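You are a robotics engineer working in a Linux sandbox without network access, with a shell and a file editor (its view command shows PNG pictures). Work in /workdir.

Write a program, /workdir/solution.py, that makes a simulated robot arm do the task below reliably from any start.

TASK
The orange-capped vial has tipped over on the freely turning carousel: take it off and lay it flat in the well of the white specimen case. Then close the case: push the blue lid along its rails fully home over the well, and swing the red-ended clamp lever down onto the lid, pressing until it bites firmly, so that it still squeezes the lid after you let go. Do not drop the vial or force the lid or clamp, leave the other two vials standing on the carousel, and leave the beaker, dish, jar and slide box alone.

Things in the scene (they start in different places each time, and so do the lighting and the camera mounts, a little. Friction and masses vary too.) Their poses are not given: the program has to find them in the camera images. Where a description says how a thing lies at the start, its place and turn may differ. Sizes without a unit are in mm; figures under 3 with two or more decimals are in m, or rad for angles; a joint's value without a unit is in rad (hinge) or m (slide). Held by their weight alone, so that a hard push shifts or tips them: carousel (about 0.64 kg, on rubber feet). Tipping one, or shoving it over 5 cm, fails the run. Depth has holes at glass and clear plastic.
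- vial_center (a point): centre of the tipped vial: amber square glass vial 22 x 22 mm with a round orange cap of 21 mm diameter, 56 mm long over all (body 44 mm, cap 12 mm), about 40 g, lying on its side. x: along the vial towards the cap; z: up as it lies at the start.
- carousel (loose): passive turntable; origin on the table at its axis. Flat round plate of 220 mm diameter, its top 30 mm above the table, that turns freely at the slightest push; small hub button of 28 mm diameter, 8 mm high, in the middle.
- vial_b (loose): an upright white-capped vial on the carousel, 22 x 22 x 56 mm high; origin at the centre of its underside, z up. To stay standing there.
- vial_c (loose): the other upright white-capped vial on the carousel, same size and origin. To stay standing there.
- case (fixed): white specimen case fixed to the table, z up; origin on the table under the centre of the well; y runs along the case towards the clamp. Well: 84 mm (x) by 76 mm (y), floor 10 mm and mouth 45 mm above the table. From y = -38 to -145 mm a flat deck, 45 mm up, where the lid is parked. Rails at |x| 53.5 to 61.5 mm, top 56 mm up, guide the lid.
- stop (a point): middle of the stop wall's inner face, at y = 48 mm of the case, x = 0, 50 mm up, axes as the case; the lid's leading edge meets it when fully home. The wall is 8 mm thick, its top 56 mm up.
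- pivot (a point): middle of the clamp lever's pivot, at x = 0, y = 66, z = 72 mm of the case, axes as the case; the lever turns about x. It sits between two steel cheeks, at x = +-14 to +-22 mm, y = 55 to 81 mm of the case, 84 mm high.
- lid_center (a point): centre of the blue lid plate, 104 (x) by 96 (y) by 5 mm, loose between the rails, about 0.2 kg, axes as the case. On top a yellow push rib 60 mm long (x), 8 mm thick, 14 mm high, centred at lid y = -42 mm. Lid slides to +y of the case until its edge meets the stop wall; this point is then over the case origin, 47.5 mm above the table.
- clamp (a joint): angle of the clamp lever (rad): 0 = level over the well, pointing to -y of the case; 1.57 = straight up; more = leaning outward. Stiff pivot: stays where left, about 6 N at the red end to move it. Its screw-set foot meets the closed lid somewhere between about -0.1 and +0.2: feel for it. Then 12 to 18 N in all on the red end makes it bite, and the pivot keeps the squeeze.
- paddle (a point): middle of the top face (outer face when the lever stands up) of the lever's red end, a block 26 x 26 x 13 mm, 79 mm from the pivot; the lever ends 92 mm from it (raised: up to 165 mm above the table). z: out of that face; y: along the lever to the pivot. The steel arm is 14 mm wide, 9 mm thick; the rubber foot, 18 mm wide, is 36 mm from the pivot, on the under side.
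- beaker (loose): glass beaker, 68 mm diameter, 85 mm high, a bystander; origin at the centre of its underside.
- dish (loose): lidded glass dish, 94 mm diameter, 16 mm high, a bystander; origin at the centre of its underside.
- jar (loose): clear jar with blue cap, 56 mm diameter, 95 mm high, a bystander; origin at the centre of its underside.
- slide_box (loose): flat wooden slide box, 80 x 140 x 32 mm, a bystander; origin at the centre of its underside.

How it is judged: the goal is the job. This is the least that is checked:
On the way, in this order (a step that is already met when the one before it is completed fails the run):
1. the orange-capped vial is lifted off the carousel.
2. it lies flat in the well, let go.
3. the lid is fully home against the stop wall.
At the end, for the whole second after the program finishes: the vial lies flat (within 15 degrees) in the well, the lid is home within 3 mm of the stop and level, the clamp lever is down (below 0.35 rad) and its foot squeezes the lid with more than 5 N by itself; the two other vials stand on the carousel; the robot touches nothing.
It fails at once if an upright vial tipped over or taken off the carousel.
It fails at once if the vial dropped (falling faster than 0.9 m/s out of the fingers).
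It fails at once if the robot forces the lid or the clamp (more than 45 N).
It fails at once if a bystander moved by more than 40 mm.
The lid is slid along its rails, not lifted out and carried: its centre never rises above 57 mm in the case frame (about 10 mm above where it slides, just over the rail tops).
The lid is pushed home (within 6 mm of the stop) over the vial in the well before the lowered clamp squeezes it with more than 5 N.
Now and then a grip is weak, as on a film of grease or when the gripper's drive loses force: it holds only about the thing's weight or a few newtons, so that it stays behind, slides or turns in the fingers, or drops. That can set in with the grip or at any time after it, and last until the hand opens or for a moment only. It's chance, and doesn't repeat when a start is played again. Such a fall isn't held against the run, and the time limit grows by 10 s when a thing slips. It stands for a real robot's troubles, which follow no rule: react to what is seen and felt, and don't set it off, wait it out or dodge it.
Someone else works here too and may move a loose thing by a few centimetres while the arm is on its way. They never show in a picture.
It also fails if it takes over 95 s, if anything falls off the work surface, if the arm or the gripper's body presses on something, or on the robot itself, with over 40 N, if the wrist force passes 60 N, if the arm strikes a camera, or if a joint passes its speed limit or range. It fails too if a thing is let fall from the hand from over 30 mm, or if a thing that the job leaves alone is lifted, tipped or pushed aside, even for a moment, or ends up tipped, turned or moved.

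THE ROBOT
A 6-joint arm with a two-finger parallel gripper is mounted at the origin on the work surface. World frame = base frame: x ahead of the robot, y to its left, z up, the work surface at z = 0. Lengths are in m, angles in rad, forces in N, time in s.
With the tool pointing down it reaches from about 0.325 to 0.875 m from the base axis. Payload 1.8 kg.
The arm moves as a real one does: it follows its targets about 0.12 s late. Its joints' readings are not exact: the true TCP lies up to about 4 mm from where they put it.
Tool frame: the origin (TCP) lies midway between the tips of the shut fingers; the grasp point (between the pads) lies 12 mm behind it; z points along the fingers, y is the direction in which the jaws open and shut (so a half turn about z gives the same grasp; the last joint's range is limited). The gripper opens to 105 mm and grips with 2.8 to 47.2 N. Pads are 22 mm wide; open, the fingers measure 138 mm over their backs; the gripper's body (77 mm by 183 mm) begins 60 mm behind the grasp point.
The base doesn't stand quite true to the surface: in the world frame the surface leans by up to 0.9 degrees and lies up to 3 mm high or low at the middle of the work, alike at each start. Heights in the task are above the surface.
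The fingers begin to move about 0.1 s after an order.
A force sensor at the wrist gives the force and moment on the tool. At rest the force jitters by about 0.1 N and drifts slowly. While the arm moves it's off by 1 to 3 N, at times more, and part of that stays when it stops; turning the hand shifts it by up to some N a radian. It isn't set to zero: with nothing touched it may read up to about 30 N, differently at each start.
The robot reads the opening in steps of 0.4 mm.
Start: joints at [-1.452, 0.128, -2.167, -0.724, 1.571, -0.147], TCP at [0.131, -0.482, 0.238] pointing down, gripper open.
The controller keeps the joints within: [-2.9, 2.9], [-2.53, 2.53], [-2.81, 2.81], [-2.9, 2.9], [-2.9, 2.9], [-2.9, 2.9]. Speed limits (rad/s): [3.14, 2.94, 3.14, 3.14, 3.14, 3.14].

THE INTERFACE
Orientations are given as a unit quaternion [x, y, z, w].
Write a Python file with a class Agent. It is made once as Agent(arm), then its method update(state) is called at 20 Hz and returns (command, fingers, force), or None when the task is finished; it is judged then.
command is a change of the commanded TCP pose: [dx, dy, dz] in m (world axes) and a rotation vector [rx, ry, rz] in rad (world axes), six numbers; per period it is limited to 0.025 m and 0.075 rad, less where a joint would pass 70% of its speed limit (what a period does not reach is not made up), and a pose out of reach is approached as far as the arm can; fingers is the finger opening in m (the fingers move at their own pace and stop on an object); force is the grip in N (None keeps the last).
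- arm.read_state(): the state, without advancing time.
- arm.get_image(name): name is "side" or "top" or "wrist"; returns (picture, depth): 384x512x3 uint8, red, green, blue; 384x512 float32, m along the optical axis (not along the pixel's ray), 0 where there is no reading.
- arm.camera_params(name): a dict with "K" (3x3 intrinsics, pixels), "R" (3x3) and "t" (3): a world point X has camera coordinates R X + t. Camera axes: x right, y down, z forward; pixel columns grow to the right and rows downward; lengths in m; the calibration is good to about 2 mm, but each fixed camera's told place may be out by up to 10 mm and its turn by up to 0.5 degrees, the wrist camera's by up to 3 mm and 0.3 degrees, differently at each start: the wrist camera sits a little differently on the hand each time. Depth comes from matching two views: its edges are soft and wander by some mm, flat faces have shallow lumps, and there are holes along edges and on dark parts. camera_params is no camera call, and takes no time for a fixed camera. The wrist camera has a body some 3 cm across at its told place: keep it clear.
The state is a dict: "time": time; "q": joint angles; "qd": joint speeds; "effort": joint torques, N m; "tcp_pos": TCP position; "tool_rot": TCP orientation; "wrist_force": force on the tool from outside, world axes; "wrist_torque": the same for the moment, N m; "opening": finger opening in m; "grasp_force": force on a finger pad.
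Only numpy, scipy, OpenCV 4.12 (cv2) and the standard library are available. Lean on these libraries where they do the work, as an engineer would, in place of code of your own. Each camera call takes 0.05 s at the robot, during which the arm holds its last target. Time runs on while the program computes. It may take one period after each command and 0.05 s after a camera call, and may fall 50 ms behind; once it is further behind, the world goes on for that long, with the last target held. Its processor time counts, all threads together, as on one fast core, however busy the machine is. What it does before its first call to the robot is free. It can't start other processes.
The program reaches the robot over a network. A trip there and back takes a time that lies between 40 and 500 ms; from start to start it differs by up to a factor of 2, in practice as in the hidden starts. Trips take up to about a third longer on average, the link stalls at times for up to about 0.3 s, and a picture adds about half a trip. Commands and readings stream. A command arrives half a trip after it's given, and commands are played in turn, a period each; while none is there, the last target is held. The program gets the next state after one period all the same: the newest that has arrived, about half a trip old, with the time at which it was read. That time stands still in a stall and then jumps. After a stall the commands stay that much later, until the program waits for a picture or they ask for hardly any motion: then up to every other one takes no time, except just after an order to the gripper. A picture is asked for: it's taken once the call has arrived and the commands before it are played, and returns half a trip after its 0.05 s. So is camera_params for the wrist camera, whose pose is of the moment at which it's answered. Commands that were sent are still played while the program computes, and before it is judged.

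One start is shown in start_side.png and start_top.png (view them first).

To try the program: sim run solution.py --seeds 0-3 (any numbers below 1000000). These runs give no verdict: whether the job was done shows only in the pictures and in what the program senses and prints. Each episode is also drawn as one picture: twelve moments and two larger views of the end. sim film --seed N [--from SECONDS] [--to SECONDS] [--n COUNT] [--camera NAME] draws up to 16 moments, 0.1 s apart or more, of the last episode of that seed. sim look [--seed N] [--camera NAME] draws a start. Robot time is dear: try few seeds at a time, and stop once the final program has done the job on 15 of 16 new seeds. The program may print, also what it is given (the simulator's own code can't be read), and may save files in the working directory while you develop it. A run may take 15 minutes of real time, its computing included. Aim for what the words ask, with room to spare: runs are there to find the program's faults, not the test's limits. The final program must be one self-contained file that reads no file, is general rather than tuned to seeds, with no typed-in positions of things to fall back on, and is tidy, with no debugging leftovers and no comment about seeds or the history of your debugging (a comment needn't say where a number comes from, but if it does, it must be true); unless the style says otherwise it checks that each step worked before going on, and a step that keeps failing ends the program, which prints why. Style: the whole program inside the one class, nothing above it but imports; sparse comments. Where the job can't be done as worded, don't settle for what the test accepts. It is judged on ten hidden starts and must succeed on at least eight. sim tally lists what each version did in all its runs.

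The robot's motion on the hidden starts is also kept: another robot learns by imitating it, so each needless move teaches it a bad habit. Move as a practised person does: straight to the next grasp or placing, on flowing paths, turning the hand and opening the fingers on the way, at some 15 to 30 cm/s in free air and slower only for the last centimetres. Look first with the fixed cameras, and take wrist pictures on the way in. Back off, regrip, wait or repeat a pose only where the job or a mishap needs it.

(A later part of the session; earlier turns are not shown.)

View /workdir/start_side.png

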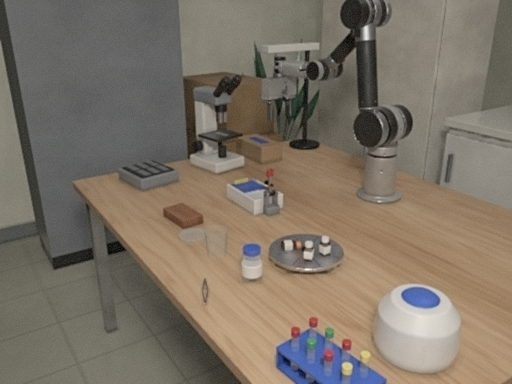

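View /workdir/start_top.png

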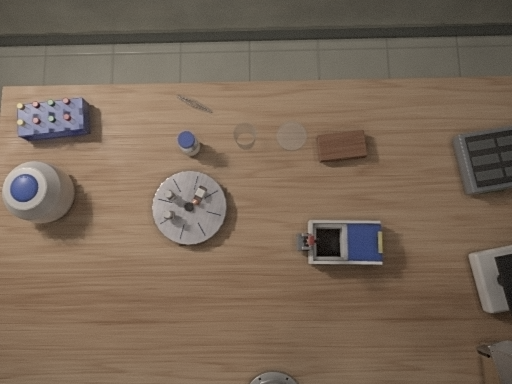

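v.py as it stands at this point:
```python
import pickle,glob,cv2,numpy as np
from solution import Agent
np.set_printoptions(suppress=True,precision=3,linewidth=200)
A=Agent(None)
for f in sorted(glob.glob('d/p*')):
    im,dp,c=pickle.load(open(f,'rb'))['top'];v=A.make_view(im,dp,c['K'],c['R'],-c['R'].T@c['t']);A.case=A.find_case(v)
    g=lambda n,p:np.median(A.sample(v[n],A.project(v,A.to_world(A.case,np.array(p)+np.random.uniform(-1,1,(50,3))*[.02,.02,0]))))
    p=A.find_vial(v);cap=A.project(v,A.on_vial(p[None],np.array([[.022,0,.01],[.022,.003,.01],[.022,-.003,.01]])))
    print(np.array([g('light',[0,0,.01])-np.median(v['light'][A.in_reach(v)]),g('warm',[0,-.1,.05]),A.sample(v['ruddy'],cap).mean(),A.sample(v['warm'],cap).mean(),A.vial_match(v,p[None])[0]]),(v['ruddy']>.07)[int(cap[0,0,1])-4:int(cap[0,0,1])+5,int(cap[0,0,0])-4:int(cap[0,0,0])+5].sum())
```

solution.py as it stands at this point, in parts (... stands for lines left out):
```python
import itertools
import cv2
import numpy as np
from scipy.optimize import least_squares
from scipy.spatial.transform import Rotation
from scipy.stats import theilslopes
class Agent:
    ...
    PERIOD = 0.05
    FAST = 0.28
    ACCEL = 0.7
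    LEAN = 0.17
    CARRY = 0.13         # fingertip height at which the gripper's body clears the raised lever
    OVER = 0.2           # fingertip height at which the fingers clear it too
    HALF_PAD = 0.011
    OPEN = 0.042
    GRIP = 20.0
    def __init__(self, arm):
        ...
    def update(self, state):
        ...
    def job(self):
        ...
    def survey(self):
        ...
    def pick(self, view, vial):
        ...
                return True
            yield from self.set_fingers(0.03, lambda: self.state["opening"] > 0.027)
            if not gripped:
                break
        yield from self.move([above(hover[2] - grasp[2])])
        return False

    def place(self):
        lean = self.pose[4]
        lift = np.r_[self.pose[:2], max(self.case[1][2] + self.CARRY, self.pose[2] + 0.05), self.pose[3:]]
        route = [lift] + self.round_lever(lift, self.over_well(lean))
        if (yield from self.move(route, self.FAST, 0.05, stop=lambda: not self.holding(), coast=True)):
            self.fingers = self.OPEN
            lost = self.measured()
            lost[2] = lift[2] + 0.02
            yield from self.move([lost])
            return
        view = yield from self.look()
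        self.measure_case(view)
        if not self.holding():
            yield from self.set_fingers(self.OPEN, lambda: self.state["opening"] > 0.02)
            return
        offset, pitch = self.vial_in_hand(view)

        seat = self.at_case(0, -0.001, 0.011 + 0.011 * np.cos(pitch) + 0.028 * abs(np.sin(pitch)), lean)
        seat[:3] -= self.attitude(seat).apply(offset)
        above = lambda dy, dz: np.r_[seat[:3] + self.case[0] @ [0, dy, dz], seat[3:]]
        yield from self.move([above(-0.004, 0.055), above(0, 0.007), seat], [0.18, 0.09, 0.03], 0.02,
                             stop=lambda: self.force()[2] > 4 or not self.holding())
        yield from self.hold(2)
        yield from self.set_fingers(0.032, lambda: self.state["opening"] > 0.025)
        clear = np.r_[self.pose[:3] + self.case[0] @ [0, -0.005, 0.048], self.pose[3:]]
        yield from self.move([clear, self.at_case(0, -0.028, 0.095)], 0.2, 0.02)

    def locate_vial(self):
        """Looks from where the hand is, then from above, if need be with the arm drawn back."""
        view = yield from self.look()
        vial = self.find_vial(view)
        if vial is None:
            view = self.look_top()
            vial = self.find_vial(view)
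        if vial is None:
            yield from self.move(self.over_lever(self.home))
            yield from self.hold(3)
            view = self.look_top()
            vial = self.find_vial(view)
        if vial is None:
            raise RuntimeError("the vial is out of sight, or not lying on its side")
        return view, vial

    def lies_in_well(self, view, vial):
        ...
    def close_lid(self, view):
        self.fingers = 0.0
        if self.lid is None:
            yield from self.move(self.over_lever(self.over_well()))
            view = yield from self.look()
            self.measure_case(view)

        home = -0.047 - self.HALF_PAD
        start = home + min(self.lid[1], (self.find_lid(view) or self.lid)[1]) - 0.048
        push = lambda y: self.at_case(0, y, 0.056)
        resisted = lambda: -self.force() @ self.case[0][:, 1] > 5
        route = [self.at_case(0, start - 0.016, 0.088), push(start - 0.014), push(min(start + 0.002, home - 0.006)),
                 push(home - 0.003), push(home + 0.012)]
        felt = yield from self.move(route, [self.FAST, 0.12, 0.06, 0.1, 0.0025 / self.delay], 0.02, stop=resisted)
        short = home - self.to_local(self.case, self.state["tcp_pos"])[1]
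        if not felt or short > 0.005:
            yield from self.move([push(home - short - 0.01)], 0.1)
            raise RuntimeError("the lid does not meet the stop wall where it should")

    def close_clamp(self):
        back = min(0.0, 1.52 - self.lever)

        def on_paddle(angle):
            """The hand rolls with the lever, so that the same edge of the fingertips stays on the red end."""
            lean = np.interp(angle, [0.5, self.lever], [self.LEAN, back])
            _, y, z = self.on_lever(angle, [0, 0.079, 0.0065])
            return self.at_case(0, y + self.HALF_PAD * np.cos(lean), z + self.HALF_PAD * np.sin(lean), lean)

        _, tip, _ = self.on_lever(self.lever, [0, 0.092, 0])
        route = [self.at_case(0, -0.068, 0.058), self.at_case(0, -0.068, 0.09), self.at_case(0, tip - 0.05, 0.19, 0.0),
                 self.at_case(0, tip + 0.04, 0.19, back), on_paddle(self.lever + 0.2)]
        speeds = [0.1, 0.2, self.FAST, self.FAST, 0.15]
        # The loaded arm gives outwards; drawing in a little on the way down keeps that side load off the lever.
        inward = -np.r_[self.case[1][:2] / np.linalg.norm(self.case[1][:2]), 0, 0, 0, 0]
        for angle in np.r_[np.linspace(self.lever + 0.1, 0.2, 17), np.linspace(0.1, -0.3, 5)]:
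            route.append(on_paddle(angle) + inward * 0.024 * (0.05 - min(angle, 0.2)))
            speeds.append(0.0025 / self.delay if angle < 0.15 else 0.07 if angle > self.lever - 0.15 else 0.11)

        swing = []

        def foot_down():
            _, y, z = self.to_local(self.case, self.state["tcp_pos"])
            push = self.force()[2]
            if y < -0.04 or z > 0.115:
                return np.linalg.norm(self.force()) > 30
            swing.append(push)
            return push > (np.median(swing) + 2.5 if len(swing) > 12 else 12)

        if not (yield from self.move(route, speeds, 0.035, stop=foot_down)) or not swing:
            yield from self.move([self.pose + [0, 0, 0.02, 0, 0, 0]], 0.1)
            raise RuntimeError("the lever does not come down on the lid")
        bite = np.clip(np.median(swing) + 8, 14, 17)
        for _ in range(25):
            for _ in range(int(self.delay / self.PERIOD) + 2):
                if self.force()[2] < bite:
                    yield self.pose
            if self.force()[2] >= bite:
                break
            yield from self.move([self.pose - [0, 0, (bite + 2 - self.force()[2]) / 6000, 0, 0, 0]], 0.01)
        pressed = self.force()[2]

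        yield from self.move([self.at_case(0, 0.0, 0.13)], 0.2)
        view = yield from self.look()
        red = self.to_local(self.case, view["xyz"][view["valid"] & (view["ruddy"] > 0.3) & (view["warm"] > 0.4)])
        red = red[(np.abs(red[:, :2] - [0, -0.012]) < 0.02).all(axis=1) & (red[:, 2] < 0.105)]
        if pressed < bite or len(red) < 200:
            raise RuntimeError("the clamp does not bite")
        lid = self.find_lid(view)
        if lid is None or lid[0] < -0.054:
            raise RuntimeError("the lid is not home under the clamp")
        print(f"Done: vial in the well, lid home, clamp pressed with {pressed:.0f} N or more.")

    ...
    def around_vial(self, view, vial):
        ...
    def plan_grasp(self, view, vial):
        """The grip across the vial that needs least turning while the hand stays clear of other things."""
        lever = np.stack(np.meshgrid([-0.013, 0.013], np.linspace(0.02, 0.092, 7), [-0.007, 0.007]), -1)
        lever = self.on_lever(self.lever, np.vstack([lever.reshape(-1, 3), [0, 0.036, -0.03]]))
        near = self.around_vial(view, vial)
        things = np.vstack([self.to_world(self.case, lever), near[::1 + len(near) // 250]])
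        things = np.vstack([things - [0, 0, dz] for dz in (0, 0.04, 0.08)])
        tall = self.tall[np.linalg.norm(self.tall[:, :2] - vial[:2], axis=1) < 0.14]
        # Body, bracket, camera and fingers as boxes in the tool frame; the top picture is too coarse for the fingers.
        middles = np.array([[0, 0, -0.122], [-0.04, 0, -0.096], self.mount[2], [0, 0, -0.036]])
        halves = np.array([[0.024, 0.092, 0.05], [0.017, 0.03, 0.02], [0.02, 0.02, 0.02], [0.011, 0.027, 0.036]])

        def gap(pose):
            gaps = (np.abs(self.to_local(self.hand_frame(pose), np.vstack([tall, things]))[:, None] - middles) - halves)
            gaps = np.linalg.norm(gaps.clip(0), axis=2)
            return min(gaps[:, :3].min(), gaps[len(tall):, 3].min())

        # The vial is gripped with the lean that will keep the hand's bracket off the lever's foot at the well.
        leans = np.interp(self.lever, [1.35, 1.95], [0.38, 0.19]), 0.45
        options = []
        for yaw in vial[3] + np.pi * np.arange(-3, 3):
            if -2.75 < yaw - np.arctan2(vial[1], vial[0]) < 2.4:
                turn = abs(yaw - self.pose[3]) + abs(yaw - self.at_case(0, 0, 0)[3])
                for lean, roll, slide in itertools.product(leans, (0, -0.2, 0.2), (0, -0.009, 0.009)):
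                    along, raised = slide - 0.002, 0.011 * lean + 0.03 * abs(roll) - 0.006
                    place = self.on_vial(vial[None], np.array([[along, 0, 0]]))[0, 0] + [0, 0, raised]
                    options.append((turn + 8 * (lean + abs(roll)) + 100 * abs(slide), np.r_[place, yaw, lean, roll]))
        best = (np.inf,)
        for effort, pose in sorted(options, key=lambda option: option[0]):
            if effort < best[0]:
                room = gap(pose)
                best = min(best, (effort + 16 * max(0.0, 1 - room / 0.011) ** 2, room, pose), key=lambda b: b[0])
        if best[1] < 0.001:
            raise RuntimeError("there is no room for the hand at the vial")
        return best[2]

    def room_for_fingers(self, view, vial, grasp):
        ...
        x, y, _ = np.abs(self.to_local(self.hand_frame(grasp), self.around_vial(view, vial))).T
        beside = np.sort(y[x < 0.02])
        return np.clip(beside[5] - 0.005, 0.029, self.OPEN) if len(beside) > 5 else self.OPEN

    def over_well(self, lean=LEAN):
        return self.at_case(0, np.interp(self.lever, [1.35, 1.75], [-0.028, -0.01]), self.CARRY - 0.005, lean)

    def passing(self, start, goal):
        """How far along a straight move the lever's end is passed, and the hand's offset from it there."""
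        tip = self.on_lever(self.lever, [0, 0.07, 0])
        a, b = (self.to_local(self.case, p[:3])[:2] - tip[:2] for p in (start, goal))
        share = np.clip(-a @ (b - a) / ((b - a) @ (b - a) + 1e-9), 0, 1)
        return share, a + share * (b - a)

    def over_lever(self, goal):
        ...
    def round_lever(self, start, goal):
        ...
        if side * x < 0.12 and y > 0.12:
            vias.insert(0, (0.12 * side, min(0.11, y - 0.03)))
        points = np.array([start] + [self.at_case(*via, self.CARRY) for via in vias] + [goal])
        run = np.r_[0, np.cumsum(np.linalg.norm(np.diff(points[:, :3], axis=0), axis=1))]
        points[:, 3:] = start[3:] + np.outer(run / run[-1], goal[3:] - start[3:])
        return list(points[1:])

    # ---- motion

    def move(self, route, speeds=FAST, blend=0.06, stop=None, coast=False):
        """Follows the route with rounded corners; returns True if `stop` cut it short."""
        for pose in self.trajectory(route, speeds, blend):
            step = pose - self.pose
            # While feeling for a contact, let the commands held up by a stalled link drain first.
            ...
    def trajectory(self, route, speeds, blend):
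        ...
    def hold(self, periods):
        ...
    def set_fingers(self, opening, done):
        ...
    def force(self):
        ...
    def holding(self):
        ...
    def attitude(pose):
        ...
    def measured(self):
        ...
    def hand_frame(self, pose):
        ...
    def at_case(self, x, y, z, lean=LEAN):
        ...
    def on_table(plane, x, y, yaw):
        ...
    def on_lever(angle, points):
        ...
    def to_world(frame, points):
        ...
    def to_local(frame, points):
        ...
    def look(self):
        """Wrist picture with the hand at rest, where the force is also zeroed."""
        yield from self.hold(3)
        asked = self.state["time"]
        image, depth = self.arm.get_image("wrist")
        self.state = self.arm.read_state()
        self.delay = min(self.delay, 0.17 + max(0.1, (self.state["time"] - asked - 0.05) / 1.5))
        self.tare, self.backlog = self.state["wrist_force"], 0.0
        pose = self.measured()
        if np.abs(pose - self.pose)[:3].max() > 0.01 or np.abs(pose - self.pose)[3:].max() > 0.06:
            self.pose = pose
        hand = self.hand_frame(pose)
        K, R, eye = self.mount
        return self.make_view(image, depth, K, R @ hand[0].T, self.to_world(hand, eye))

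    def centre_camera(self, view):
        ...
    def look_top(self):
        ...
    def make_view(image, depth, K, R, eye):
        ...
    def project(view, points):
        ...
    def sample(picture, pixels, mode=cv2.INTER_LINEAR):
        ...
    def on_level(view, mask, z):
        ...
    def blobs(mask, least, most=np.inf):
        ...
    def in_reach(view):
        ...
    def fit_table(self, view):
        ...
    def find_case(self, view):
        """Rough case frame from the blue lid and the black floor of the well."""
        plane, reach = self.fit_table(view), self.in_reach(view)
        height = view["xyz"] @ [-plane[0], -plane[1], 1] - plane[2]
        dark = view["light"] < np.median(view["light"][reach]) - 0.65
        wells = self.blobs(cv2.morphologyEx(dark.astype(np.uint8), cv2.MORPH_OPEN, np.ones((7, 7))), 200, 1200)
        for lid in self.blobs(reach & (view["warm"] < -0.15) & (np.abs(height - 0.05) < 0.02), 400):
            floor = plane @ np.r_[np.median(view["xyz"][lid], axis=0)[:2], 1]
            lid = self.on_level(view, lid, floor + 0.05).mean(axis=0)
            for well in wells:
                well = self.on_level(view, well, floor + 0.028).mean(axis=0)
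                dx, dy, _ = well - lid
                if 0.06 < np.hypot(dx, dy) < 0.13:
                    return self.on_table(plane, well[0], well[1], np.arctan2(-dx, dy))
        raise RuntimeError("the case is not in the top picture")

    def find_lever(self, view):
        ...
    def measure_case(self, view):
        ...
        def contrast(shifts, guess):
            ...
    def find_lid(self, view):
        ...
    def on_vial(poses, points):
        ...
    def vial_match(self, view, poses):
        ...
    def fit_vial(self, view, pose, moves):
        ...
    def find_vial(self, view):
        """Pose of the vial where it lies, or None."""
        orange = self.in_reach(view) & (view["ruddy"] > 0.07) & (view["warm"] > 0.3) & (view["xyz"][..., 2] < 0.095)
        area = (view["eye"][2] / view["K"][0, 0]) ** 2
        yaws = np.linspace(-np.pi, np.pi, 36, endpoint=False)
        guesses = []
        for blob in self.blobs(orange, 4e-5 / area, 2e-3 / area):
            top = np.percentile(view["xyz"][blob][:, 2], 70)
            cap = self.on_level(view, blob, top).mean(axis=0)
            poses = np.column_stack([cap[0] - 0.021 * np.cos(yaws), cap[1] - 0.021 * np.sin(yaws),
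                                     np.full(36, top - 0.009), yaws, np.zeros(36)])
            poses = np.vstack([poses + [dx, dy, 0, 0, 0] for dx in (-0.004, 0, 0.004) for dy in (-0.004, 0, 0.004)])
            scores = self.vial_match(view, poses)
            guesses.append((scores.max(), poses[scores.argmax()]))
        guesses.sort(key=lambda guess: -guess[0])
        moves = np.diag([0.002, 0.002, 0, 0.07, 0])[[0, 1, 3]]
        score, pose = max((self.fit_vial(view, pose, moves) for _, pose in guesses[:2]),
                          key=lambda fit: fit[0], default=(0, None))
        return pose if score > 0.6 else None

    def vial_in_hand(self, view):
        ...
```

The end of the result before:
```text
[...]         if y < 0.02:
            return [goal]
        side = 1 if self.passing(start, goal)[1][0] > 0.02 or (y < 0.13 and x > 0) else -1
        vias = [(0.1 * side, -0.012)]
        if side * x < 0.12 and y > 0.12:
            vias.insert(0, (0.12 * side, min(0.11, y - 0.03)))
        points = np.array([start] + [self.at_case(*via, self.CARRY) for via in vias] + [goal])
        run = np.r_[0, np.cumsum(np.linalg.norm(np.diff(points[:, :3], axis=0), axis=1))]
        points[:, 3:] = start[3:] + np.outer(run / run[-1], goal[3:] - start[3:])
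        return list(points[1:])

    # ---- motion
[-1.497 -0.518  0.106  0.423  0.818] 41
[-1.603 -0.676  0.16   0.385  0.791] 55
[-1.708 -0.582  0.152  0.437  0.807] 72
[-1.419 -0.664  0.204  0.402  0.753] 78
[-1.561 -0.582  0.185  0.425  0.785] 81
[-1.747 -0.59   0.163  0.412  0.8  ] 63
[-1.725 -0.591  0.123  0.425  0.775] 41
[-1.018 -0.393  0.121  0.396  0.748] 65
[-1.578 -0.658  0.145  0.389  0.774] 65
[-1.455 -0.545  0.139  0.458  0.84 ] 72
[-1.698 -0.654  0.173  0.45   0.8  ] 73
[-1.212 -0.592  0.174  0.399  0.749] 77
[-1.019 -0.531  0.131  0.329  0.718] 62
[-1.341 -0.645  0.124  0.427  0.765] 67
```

```bash
cd /workdir; cat > v.py <<'E'
import pickle,glob,numpy as np
np.set_printoptions(suppress=True,precision=2,linewidth=200)
for f in sorted(glob.glob('r/*')):
    L=pickle.load(open(f,'rb'))['L'];Q=np.array([l[0]['q'] for l in L]);P=np.array([l[0]['tcp_pos'] for l in L]);C=np.array([l[1] for l in L])
    print(f,'rmin %.3f cmd %.3f'%(np.hypot(*P[:,:2].T).min(),np.hypot(*C[:,:2].T).min()),Q.min(0),Q.max(0))
E
python3 v.py
```

```text
r/21678471922.pkl rmin 0.379 cmd 0.377 [-1.45 -0.15 -2.58 -1.51  1.31 -0.15] [ 0.09  0.81 -2.14 -0.7   1.74  2.17]
r/21925099410.pkl rmin 0.336 cmd 0.333 [-1.45 -0.2  -2.65 -1.31  1.57 -0.15] [ 0.43  0.88 -1.69 -0.71  1.74  2.36]
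r/21934273935.pkl rmin 0.302 cmd 0.299 [-1.45 -0.28 -2.79 -1.98  1.47 -0.15] [ 0.24  0.85 -2.17 -0.72  1.74  2.22]
r/21938273212.pkl rmin 0.336 cmd 0.334 [-1.45 -0.2  -2.62 -1.13  1.57 -0.15] [ 0.35  0.81 -1.31 -0.27  1.96  1.32]
r/21939045892.pkl rmin 0.379 cmd 0.377 [-1.45 -0.15 -2.6  -1.5   1.31 -0.15] [ 0.09  0.8  -2.14 -0.7   1.74  2.16]
r/22027471329.pkl rmin 0.371 cmd 0.368 [-1.45 -0.17 -2.47 -1.46  1.3  -0.16] [ 0.22  0.79 -1.82 -0.6   1.74  1.9 ]
r/22028109244.pkl rmin 0.416 cmd 0.413 [-1.45 -0.04 -2.42 -1.35  1.35 -0.15] [ 0.05  0.9  -1.87 -0.72  1.74  2.59]
r/22030165931.pkl rmin 0.336 cmd 0.334 [-1.45 -0.2  -2.62 -1.21  1.2  -0.15] [ 0.35  0.86 -1.55 -0.68  1.73  1.35]
r/22031905659.pkl rmin 0.304 cmd 0.301 [-1.45 -0.26 -2.7  -1.42  1.23 -0.15] [ 0.23  0.72 -2.05 -0.72  1.71  1.44]
r/22050281282.pkl rmin 0.385 cmd 0.383 [-1.45 -0.12 -2.43 -1.37  1.57 -0.16] [ 0.01  0.76 -2.03 -0.65  1.73  1.42]
r/22056397891.pkl rmin 0.343 cmd 0.341 [-1.45 -0.15 -2.61 -1.18  1.57 -0.15] [ 0.2   0.8  -1.68 -0.72  1.71  1.16]
r/22165966127.pkl rmin 0.381 cmd 0.383 [-1.45 -0.1  -2.36 -0.72  1.5  -0.18] [ 0.01  0.66 -1.82 -0.31  1.79  0.86]
r/22168007092.pkl rmin 0.342 cmd 0.341 [-1.45 -0.14 -2.53 -0.91  1.5  -0.2 ] [ 0.15  0.65 -1.47 -0.24  1.82  0.77]
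r/22169815960.pkl rmin 0.272 cmd 0.269 [-1.45 -0.4  -2.74 -1.9   1.23 -0.52] [ 0.55  0.89 -1.7  -0.69  1.77  1.61]
r/22171743206.pkl rmin 0.316 cmd 0.313 [-1.45 -0.26 -2.72 -1.96  1.35 -0.15] [ 0.4   1.06 -1.67 -0.65  1.82  2.51]
r/22177278081.pkl rmin 0.404 cmd 0.400 [-1.45 -0.08 -2.42 -1.48  1.57 -0.15] [ 0.08  0.93 -1.84 -0.66  1.85  2.17]
r/22193998294.pkl rmin 0.354 cmd 0.352 [-1.45 -0.13 -2.5  -1.13  1.51 -0.23] [ 0.32  0.81 -1.67 -0.37  1.9   1.65]
```

```bash
cd /workdir; cat > ik.py <<'E'
import pickle,numpy as np
from scipy.spatial.transform import Rotation as Ro
from scipy.optimize import least_squares
from solution import Agent
X,q0,p0,R0=pickle.load(open('kin.pkl','rb'));X=X.reshape(6,6);W=X[:,:3]/np.linalg.norm(X[:,:3],axis=1)[:,None]
import cv2
def fk(q):
    p=p0;r=R0.as_matrix()
    for i in range(5,-1,-1):
        t=cv2.Rodrigues(W[i]*(q[i]-q0[i]))[0];p=t@(p-X[i,3:])+X[i,3:];r=t@r
    return p,r
def ik(p,q):
    M=Agent.attitude(p).as_matrix()
    def f(q):
        a,b=fk(q);return np.r_[a-p[:3],.3*(b-M).ravel()]
    return least_squares(f,q,method='lm').x
if __name__=='__main__':
  for z in (.012,.04,.13,.2):
    o=[]
    for yaw,lean in ((0,0),(0,.38),(-1.57,.38),(1.57,.38),(-2.2,.38),(-2.7,.38),(-2.7,.2),(2.3,.38)):
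        q=np.array([-.1,.3,-2.1,-.9,1.57,-yaw])
        for r in np.arange(.5,.15,-.01):
            p=np.array([r,0,z,yaw,lean,0]);q=ik(p,q)
            if q[2]<-2.77: break
        w=p[:3]+Agent.attitude(p).apply([0,0,-.21]);o.append('%.2f/%.2f q6 %.1f'%(r,np.hypot(*w[:2]),q[5]))
    print(z,o)
E
python3 ik.py
```

```text
0.012 ['0.35/0.35 q6 -0.2', '0.26/0.34 q6 -0.2', '0.34/0.35 q6 1.1', '0.33/0.34 q6 -1.5', '0.37/0.33 q6 1.8', '0.36/0.29 q6 2.4', '0.37/0.33 q6 2.4', '0.34/0.29 q6 -2.4']
0.04 ['0.35/0.35 q6 -0.2', '0.26/0.34 q6 -0.2', '0.34/0.35 q6 1.1', '0.34/0.35 q6 -1.5', '0.39/0.35 q6 1.8', '0.39/0.32 q6 2.4', '0.38/0.34 q6 2.4', '0.37/0.32 q6 -2.4']
0.13 ['0.34/0.34 q6 -0.2', '0.19/0.27 q6 -0.3', '0.31/0.32 q6 1.1', '0.34/0.35 q6 -1.5', '0.39/0.35 q6 1.8', '0.42/0.35 q6 2.4', '0.39/0.35 q6 2.4', '0.40/0.35 q6 -2.4']
0.2 ['0.26/0.26 q6 -0.3', '0.16/0.24 q6 -0.3', '0.16/0.18 q6 0.6', '0.28/0.29 q6 -1.5', '0.35/0.31 q6 1.8', '0.40/0.33 q6 2.4', '0.35/0.31 q6 2.4', '0.38/0.33 q6 -2.4']
```

```bash
cd /workdir; python3 - <<'E'
s=open('solution.py').read()
def between(a,b,new):
    global s
    i=s.index(a);j=s.index(b,i);s=s[:i]+new+s[j:]
def rep(a,b):
    global s
    assert a in s,a
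    s=s.replace(a,b)
between("    def passing(self","    # ---- motion",'''    def crowding(self, pose):
        """How much nearer to the base the wrist is than the elbow can fold."""
        return max(0.0, 0.35 - np.linalg.norm(self.to_world(self.hand_frame(pose), [0, 0, -0.21])[:2]))

    @staticmethod
    def passing(start, goal, point):
        """How far along a straight move the point is passed, and the hand's offset from it there."""
        a, run = start[:2] - point[:2], goal[:2] - start[:2]
        share = np.clip(-a @ run / (run @ run + 1e-9), 0, 1)
        return share, a + share * run

    def lever_end(self):
        return self.to_world(self.case, self.on_lever(self.lever, [0, 0.07, 0]))

    def over_lever(self, goal):
        """A route to the goal that bows round the base and arches over the lever where either is in the way."""
        floor = self.case[1][2]
        stops = [self.pose, goal]
        share, miss = self.passing(self.pose, goal, np.zeros(2))
        nearest = self.pose + share * (goal - self.pose)
        if 0.15 < share < 0.85 and self.crowding(nearest) > 0:
            nearest[:2] += miss / np.linalg.norm(miss) * (self.crowding(nearest) + 0.015)
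            stops.insert(1, nearest)
        route = []
        if self.pose[2] < floor + self.CARRY - 0.025:
            route.append(np.r_[self.pose[:2], floor + self.CARRY, self.pose[3:]])
        for start, end in itertools.pairwise(stops):
            share, miss = self.passing(start, end, self.lever_end())
            if np.linalg.norm(miss) < 0.08 and (0 < share < 1 or len(stops) > 2):
                margin = 0.055 / np.linalg.norm(end[:2] - start[:2])
                for s in (share - margin, share + margin):
                    via = start + np.clip(s, 0, 1) * (end - start)
                    via[2] = max(via[2], floor + self.OVER)
                    route.append(via)
                if end is not goal and share + margin >= 1:
                    continue
            route.append(end)
        return route

    def round_lever(self, goal):
        """A low route to the well that swings wide of the lever, so that a slipping vial lands on open table."""
        lift = np.r_[self.pose[:2], max(self.case[1][2] + self.CARRY, self.pose[2] + 0.05), self.pose[3:]]
        x, y, _ = self.to_local(self.case, lift[:3])
        if y < 0.02:
            return [lift, goal]
        miss = self.passing(lift, goal, self.lever_end())[1] @ self.case[0][:2, 0]
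        side = 1 if miss > 0.02 or (y < 0.13 and x > 0) else -1
        vias = [(0.1 * side, -0.012)]
        if side * x < 0.12 and y > 0.12:
            vias.insert(0, (0.12 * side, min(0.11, y - 0.03)))
        route = np.array([lift] + [self.at_case(*via, self.CARRY) for via in vias] + [goal])
        run = np.r_[0, np.cumsum(np.linalg.norm(np.diff(route[:, :3], axis=0), axis=1))]
        route[:, 3:] = lift[3:] + np.outer(run / run[-1], goal[3:] - lift[3:])
        return self.over_lever(goal) if any(self.crowding(via) for via in route[1:-1]) else list(route)

''')
between("    def place(self)","    def locate_vial",'''    def place(self):
        lean = self.pose[4]
        dropped = lambda: not self.holding()
        if (yield from self.move(self.round_lever(self.over_well(lean)), self.FAST, 0.05, stop=dropped, coast=True)):
            self.fingers = self.OPEN
            lost = self.measured()
            lost[2] = max(lost[2], self.case[1][2] + self.CARRY + 0.02)
            yield from self.move(self.over_lever(lost))
            return

        for _ in range(3):
            view = yield from self.look()
            self.measure_case(view)
            if dropped():
                yield from self.set_fingers(self.OPEN, lambda: self.state["opening"] > 0.02)
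                return
            offset, pitch = self.vial_in_hand(view)
            seat = self.at_case(0, -0.001, 0.011 + 0.011 * np.cos(pitch) + 0.028 * abs(np.sin(pitch)), lean)
            seat[:3] -= self.attitude(seat).apply(offset)
            above = lambda dy, dz: np.r_[seat[:3] + self.case[0] @ [0, dy, dz], seat[3:]]
            low = lambda: self.state["tcp_pos"][2] < seat[2] + 0.015
            stopped = yield from self.move([above(-0.004, 0.055), above(0, 0.007), seat], [0.18, 0.09, 0.03], 0.02,
                                           stop=lambda: self.force()[2] > (4 if low() else 9) or dropped())
            if not stopped or low() or dropped():
                break
            yield from self.move([self.over_well(lean)], 0.15)
        else:
            raise RuntimeError("something keeps the vial from going down into the well")

        if not dropped():
            yield from self.hold(2)
            yield from self.set_fingers(0.032, lambda: self.state["opening"] > 0.025)
        self.fingers = 0.032
        clear = self.pose + np.r_[self.case[0] @ [0, -0.005, 0.048], 0, 0, 0]
        yield from self.move([clear, self.at_case(0, -0.028, 0.095)], 0.2, 0.02)

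''')
between("        resisted = lambda","    def close_clamp",'''        short = lambda: home - self.to_local(self.case, self.state["tcp_pos"])[1]
        resisted = lambda: -self.force() @ self.case[0][:, 1] > (5 if short() < 0.007 else 10)
        route = [self.at_case(0, start - 0.016, 0.088), push(start - 0.014), push(min(start + 0.002, home - 0.006))]
        speeds = [self.FAST, 0.12, 0.06, 0.1]
        for _ in range(3):
            felt = yield from self.move(route + [push(home - 0.003), push(home + 0.012)],
                                        speeds + [0.0025 / self.delay], 0.02, stop=resisted)
            if felt and short() < 0.005:
                return
            yield from self.move([self.at_case(0, home - short() - 0.01, self.to_local(self.case, self.pose[:3])[2])])
            if not felt or self.pose[2] > push(start)[2] + 0.006:
                break
            yield from self.hold(int(self.delay / self.PERIOD))
            route, speeds = [], [0.015]
        raise RuntimeError("the lid does not meet the stop wall where it should")

''')
rep("np.linspace(self.lever + 0.1, 0.2, 17)","np.linspace(self.lever + 0.1, 0.23, 17)");rep("min(angle, 0.2)","min(angle, 0.23)");rep("0.024 * (0.05 -","0.024 * (0.07 -")
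rep('''                    options.append((turn + 8 * (lean + abs(roll)) + 100 * abs(slide), np.r_[place, yaw, lean, roll]))''','''                    pose = np.r_[place, yaw, lean, roll]
                    options.append((turn + 8 * (lean + abs(roll)) + 100 * abs(slide) + 800 * self.crowding(pose), pose))''')
rep('''                    along, raised = slide - 0.002, 0.011 * lean + 0.03 * abs(roll) - 0.006
                    place = self.on_vial(vial[None], np.array([[along, 0, 0]]))[0, 0] + [0, 0, raised]
''','''                    place = vial[:3] + (slide - 0.002) * axis + [0, 0, 0.011 * lean + 0.03 * abs(roll) - 0.006]
''')
rep("        options = []\n        for yaw in","        axis = Rotation.from_euler(\"ZY\", vial[3:]).apply([1, 0, 0])\n        options = []\n        for yaw in")
rep("[:3].max() > 0.01 or","[:3].max() > 0.006 or")
rep('(view["ruddy"] > 0.07) & (view["warm"] > 0.3)','(view["ruddy"] > 0.07) & (view["warm"] > 0.22)')
rep('''        dark = view["light"] < np.median(view["light"][reach]) - 0.65
        wells = self.blobs(cv2.morphologyEx(dark.astype(np.uint8), cv2.MORPH_OPEN, np.ones((7, 7))), 200, 1200)
''','''        shade = np.median(view["light"][reach]) - view["light"]
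        wells = []
        for dark in (shade > 0.65, (shade > 0.35) & (np.abs(view["warm"]) < 0.25)):
            wells += self.blobs(cv2.morphologyEx(dark.astype(np.uint8), cv2.MORPH_OPEN, np.ones((7, 7))), 200, 1200)
''')
open('solution.py','w').write(s)
E
cat > plan.py <<'E'
# offline check of the planned routes for random layouts: joint limits, joint speeds, lever clearance
import numpy as np,sys
from solution import Agent
from ik import ik
np.set_printoptions(suppress=True,precision=2,linewidth=200)
rng=np.random.default_rng(1);worst=[]
B=np.array([[0,0,-.122,.023,.092,.046],[-.04,0,-.096,.017,.025,.018],[.075,.011,-.152,.016,.016,.016],[0,0,-.036,.011,.037,.036]])
for n in range(150):
    A=Agent(None);A.pose=np.array([.131,-.482,.238,-1.305,0,0]);A.mount=(0,0,np.array([.075,.011,-.152]));A.tall=np.empty((0,3))
    while 1:
        c=np.r_[rng.uniform(.41,.65),rng.uniform(-.28,.02)];k=np.r_[rng.uniform(.37,.62),rng.uniform(.13,.37)];A.case=A.on_table(np.zeros(3),*c,rng.uniform(-.3,.3))
        if np.linalg.norm(A.to_world(A.case,[0,.066,0])[:2]-k)>.185: break
    A.lever=rng.uniform(1.35,2);a=rng.uniform(0,7);v=np.r_[k+rng.uniform(.04,.08)*np.array([np.cos(a),np.sin(a)]),.041,rng.uniform(-3.14,3.14),0]
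    try: g=A.plan_grasp({'close':False},v)
    except RuntimeError as e: print(n,e);continue
    h=g+[0,0,.08,0,0,0];T=[]
    for r,b in ((lambda:A.over_lever(h),.06),(lambda:[g],.02),(lambda:A.round_lever(A.over_well(g[4])),.05),(lambda:[A.at_case(0,0,.07,g[4]),A.at_case(0,.002,.018,g[4])],.02)):
        t=A.trajectory(r(),A.FAST,b);A.pose=t[-1];T.append(t)
    P=np.vstack(T);q=np.array([-1.452,.128,-2.167,-.724,1.571,-.147]);Q=[]
    for p in P[::2]: q=ik(p,q);Q.append(q)
    Q=np.array(Q);lv=np.stack(np.meshgrid([-.013,.013],np.linspace(.066,.092,4),[-.007,.007]),-1).reshape(-1,3)
    lv=A.to_world(A.case,A.on_lever(A.lever,np.vstack([lv,[[0,r,0] for r in (.02,.04,.05)],[0,.045,-.029],[0,.027,-.029]])))
    gap=[min(np.linalg.norm((abs(A.to_local(A.hand_frame(p),lv)[:,None]-B[:,:3])-B[:,3:]).clip(0),axis=2).min() for p in t) for t in T]
    row=np.r_[Q[:,2].min(),abs(Q[:,5]).max(),abs(np.diff(Q,axis=0)).max()*10,np.array(gap)*1000,len(P)/20];worst.append(row)
    if row[0]<-2.795 or row[1]>2.85 or row[2]>2 or min(gap[0],gap[2]+.0)<.02 or min(gap)<.005: print(n,row,c,v,g[3:],round(A.lever,2))
W=np.array(worst);print(W.min(0),W.max(0),np.median(W,0))
E
python3 plan.py
```

```text
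1 [-2.52  0.94  1.16 33.81 88.12 45.85  4.64  7.4 ] [ 0.42 -0.05] [ 0.46  0.21  0.04 -0.61  0.  ] [-0.61  0.32  0.  ] 1.55
15 [ -2.52   1.14   0.95 101.26 266.11  29.53   2.31   9.3 ] [ 0.59 -0.1 ] [ 0.55  0.28  0.04 -2.31  0.  ] [0.83 0.36 0.  ] 1.4
16 [ -2.58   1.65   0.82  75.43 179.28  30.06   2.98   8.2 ] [ 0.53 -0.04] [ 0.49  0.34  0.04 -1.29  0.  ] [-1.29  0.35  0.  ] 1.45
17 [ -2.41   1.03   0.77 126.21 229.2   30.79   3.7    8.25] [ 0.61 -0.24] [0.6  0.15 0.04 2.98 0.  ] [-0.16  0.33  0.  ] 1.5
19 [ -2.64   1.46   1.12  69.71 105.36  29.54   2.46   7.25] [ 0.5  -0.09] [ 0.39  0.2   0.04 -1.35  0.  ] [-1.35  0.38  0.  ] 1.36
20 [ -2.58   1.39   0.73 180.28 334.35  35.8    4.64   8.7 ] [ 0.59 -0.15] [0.46 0.38 0.04 2.19 0.  ] [-0.95  0.32  0.  ] 1.55
21 [-2.55  1.06  0.8  80.25 99.69 29.09  2.34  7.8 ] [ 0.56 -0.04] [ 0.47  0.22  0.04 -0.14  0.  ] [-0.14  0.37  0.  ] 1.37
23 [-2.65  2.35  0.98 52.1  87.02 37.53  3.3   7.3 ] [ 0.54 -0.05] [ 0.5   0.21  0.04 -2.14  0.  ] [-2.14  0.34  0.  ] 1.47
24 [ -2.61   2.2    0.93 175.94 263.45  39.46   4.46   8.05] [ 0.64 -0.23] [ 0.52  0.2   0.04 -2.04  0.  ] [-2.04  0.32  0.  ] 1.53
26 [ -2.59   0.7    0.95  84.47 313.8   30.6    4.18   8.9 ] [ 0.42 -0.24] [ 0.45  0.2   0.04 -2.53  0.  ] [0.62 0.33 0.  ] 1.52
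27 [ -2.57   1.19   0.93 182.74 214.59  34.47   3.51   7.55] [ 0.57 -0.23] [0.41 0.15 0.04 2.41 0.  ] [-0.73  0.34  0.  ] 1.49
34 [ -2.57   1.29   0.9  117.94 109.25  31.35   2.82   7.2 ] [ 0.57 -0.1 ] [ 0.42  0.17  0.04 -0.84  0.  ] [-0.84  0.35  0.  ] 1.44
37 [ -2.67   1.27   1.02  52.47 265.61  31.     4.64   8.7 ] [ 0.46 -0.05] [ 0.46  0.4   0.04 -0.78  0.  ] [-0.78  0.32  0.  ] 1.55
41 [ -2.58   1.11   1.    86.65 227.16  29.93   2.53   7.95] [ 0.46 -0.14] [ 0.4   0.26  0.04 -0.73  0.  ] [-0.73  0.36  0.  ] 1.42
42 [ -2.57   1.13   0.75 232.99 414.58  31.59   4.4    9.2 ] [ 0.65 -0.16] [0.41 0.4  0.04 2.9  0.  ] [-0.24  0.32  0.  ] 1.53
44 [-2.65  1.29  1.08 40.47  4.86  5.09  7.55  7.6 ] [ 0.45 -0.1 ] [ 0.41  0.08  0.04 -2.83  0.  ] [ 0.31  0.19 -0.2 ] 1.99
47 [ -2.59   0.86   0.97  72.83 188.89  29.34   2.75   7.8 ] [ 0.43 -0.16] [ 0.42  0.2   0.04 -0.48  0.  ] [-0.48  0.35  0.  ] 1.44
48 [-2.55  1.04  0.85 79.54 54.84 29.46  3.11  6.75] [ 0.63 -0.02] [ 0.45  0.13  0.04 -0.87  0.  ] [-0.87  0.35  0.  ] 1.45
56 [ -2.52   1.25   0.9  143.32 346.36  31.67   4.72   9.2 ] [ 0.57 -0.18] [0.6  0.33 0.04 3.09 0.  ] [-0.05  0.31  0.  ] 1.56
58 [ -2.56   0.79   0.9  153.24 408.47  29.64   3.29   9.55] [ 0.53 -0.21] [0.44 0.32 0.04 0.85 0.  ] [0.85 0.34 0.  ] 1.47
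59 [ -2.54   1.12   0.87 123.47 252.57  29.18   2.24   8.45] [ 0.5  -0.22] [0.47 0.19 0.04 0.11 0.  ] [0.11 0.37 0.  ] 1.39
63 [ -2.58   1.86   0.81 113.17 265.35  31.69   3.53   8.3 ] [ 0.53 -0.23] [ 0.53  0.25  0.04 -1.65  0.  ] [-1.65  0.34  0.  ] 1.49
64 [ -2.58   1.32   1.27  43.31 203.04  45.72   4.89   8.  ] [ 0.42 -0.05] [ 0.66  0.22  0.04 -0.83  0.  ] [-0.83  0.31  0.  ] 1.58
67 [ -2.48   1.08   0.89  42.11 102.05  29.65   2.5    7.9 ] [ 0.52 -0.11] [0.51 0.15 0.04 3.13 0.  ] [-0.01  0.36  0.  ] 1.41
69 [ -2.65   2.06   0.98  84.85 224.6   32.65   3.74   7.95] [ 0.5 -0.2] [ 0.46  0.21  0.04 -1.88  0.  ] [-1.88  0.33  0.  ] 1.5
70 [ -2.56   1.09   0.75 195.04 361.2   30.85   4.64   8.9 ] [ 0.6  -0.21] [ 0.46  0.32  0.04 -0.11  0.  ] [-0.11  0.32  0.  ] 1.54
73 [ -2.59   1.32   0.76 163.73 290.41  33.08   4.41   8.65] [ 0.58 -0.02] [0.35 0.39 0.04 2.86 0.  ] [-0.28  0.32  0.  ] 1.53
74 [ -2.63   1.11   1.05  34.33 180.26  29.08   2.21   7.9 ] [ 0.43 -0.19] [ 0.6   0.13  0.04 -1.14  0.  ] [-1.14  0.37  0.  ] 1.38
77 [ -2.59   1.03   0.75 158.6  287.64  31.82   4.76   8.6 ] [ 0.59 -0.07] [ 0.38  0.36  0.04 -0.34  0.  ] [-0.34  0.31  0.  ] 1.57
84 [ -2.57   1.34   0.74 117.59 180.86  29.49   2.21   8.1 ] [ 0.58 -0.05] [0.47 0.32 0.04 2.12 0.  ] [-1.02  0.37  0.  ] 1.39
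85 [ -2.5    0.9    1.08  42.94 383.42  47.13   2.31   9.25] [ 0.41 -0.14] [ 0.59  0.36  0.04 -0.09  0.  ] [-0.09  0.36  0.  ] 1.4
87 [ -2.73   2.43   1.05 109.99 371.16  37.08   3.49   8.5 ] [ 0.49 -0.27] [0.41 0.28 0.04 1.09 0.  ] [-2.05  0.34  0.  ] 1.49
89 [ -2.67   1.42   1.28 146.83 267.27  37.39   2.58   7.6 ] [ 0.51 -0.27] [ 0.37  0.18  0.04 -1.35  0.  ] [-1.35  0.36  0.  ] 1.42
90 [ -2.58   1.11   0.75 235.45 410.1   33.77   3.32   8.75] [ 0.61 -0.23] [ 0.39  0.31  0.04 -0.39  0.  ] [-0.39  0.34  0.  ] 1.48
92 [ -2.71   1.57   1.32 205.14 335.81  43.25   4.76   7.95] [ 0.62 -0.19] [ 0.33  0.25  0.04 -1.26  0.  ] [-1.26  0.31  0.  ] 1.57
95 [ -2.44   1.2    0.77 105.51 201.    29.36   2.55   8.2 ] [ 0.57 -0.18] [0.57 0.18 0.04 2.86 0.  ] [-0.28  0.38  0.  ] 1.36
100 [ -2.56   1.48   0.86  68.33 143.85  30.66   4.61   8.05] [ 0.52 -0.03] [ 0.54  0.3   0.04 -0.85  0.  ] [-0.85  0.32  0.  ] 1.54
101 [ -2.52   1.33   0.94  48.5  169.84  30.27   3.8    8.75] [ 0.53 -0.05] [0.55 0.27 0.04 0.41 0.  ] [0.41 0.33 0.  ] 1.5
102 [ -2.42   0.74   0.86  61.24 294.62  47.42   2.2    8.45] [ 0.46 -0.18] [ 0.6   0.23  0.04 -0.14  0.  ] [-0.14  0.37  0.  ] 1.38
110 [ -2.77   2.08   1.71 142.77 154.5   43.8    3.35   7.15] [ 0.59 -0.12] [0.36 0.14 0.04 0.97 0.  ] [-2.18  0.34 -0.2 ] 1.48
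111 [ -2.7    1.66   1.43 154.54 169.87  43.76   3.7    6.85] [ 0.56 -0.2 ] [ 0.36  0.1   0.04 -1.86  0.  ] [-1.86  0.33 -0.2 ] 1.5
113 [ -2.54   1.91   0.79  55.42 113.59  30.93   3.66   7.9 ] [ 0.54 -0.06] [ 0.58  0.26  0.04 -1.7   0.  ] [-1.7   0.33  0.  ] 1.5
115 [-2.74  2.5   1.14 97.8  94.61 46.26  3.2   6.95] [0.58 0.02] [0.44 0.2  0.04 0.85 0.  ] [-2.29  0.35  0.  ] 1.46
117 [ -2.62   1.52   0.81 131.96 372.77  30.18   3.08   8.8 ] [ 0.53 -0.22] [0.38 0.35 0.04 2.06 0.  ] [-1.08  0.35  0.  ] 1.45
123 [ -2.51   1.1    0.71 166.63 300.13  31.62   4.89   8.4 ] [ 0.58 -0.26] [ 0.56  0.23  0.04 -0.56  0.  ] [-0.56  0.31  0.  ] 1.58
124 [ -2.45   1.32   1.09 101.4  289.75  29.89   2.57   9.1 ] [ 0.59 -0.12] [0.67 0.32 0.04 2.99 0.  ] [-0.15  0.36  0.  ] 1.42
126 [ -2.69   1.99   0.98  33.56 160.66  29.72   2.82   8.05] [ 0.47 -0.14] [ 0.63  0.2   0.04 -1.88  0.  ] [-1.88  0.35  0.  ] 1.44
131 [ -2.56   1.08   0.9  100.82 163.59  29.58   2.58   8.45] [ 0.58 -0.  ] [0.45 0.29 0.04 0.36 0.  ] [0.36 0.36 0.  ] 1.42
132 [ -2.57   1.1    0.74 175.41 372.87  30.93   2.85   8.6 ] [ 0.51 -0.27] [ 0.41  0.27  0.04 -0.39  0.  ] [-0.39  0.35  0.  ] 1.44
136 [ -2.56   1.53   0.98 154.72 182.81  30.91   2.56   8.5 ] [ 0.64 -0.01] [ 0.44  0.26  0.04 -2.71  0.  ] [0.43 0.36 0.  ] 1.42
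140 [ -2.56   1.26   0.92 156.05 294.22  29.68   3.3    9.5 ] [ 0.62 -0.02] [0.45 0.39 0.04 0.86 0.  ] [0.86 0.34 0.  ] 1.47
147 [ -2.36   0.85   0.82  51.65 231.83  46.36   3.39   8.1 ] [ 0.52 -0.18] [ 0.67  0.18  0.04 -0.29  0.  ] [-0.29  0.34  0.  ] 1.48
148 [ -2.42   0.92   0.94  35.15 250.15  47.06   2.94   8.65] [ 0.47 -0.12] [ 0.59  0.22  0.04 -2.69  0.  ] [0.46 0.35 0.  ] 1.45
[-2.79  0.61  0.71 33.22  4.86  5.09  2.2   6.75] [ -2.36   2.6    1.71 235.45 519.06  53.     7.73  10.05] [ -2.58   1.23   0.92  82.26 214.02  34.55   5.27   8.25]
```

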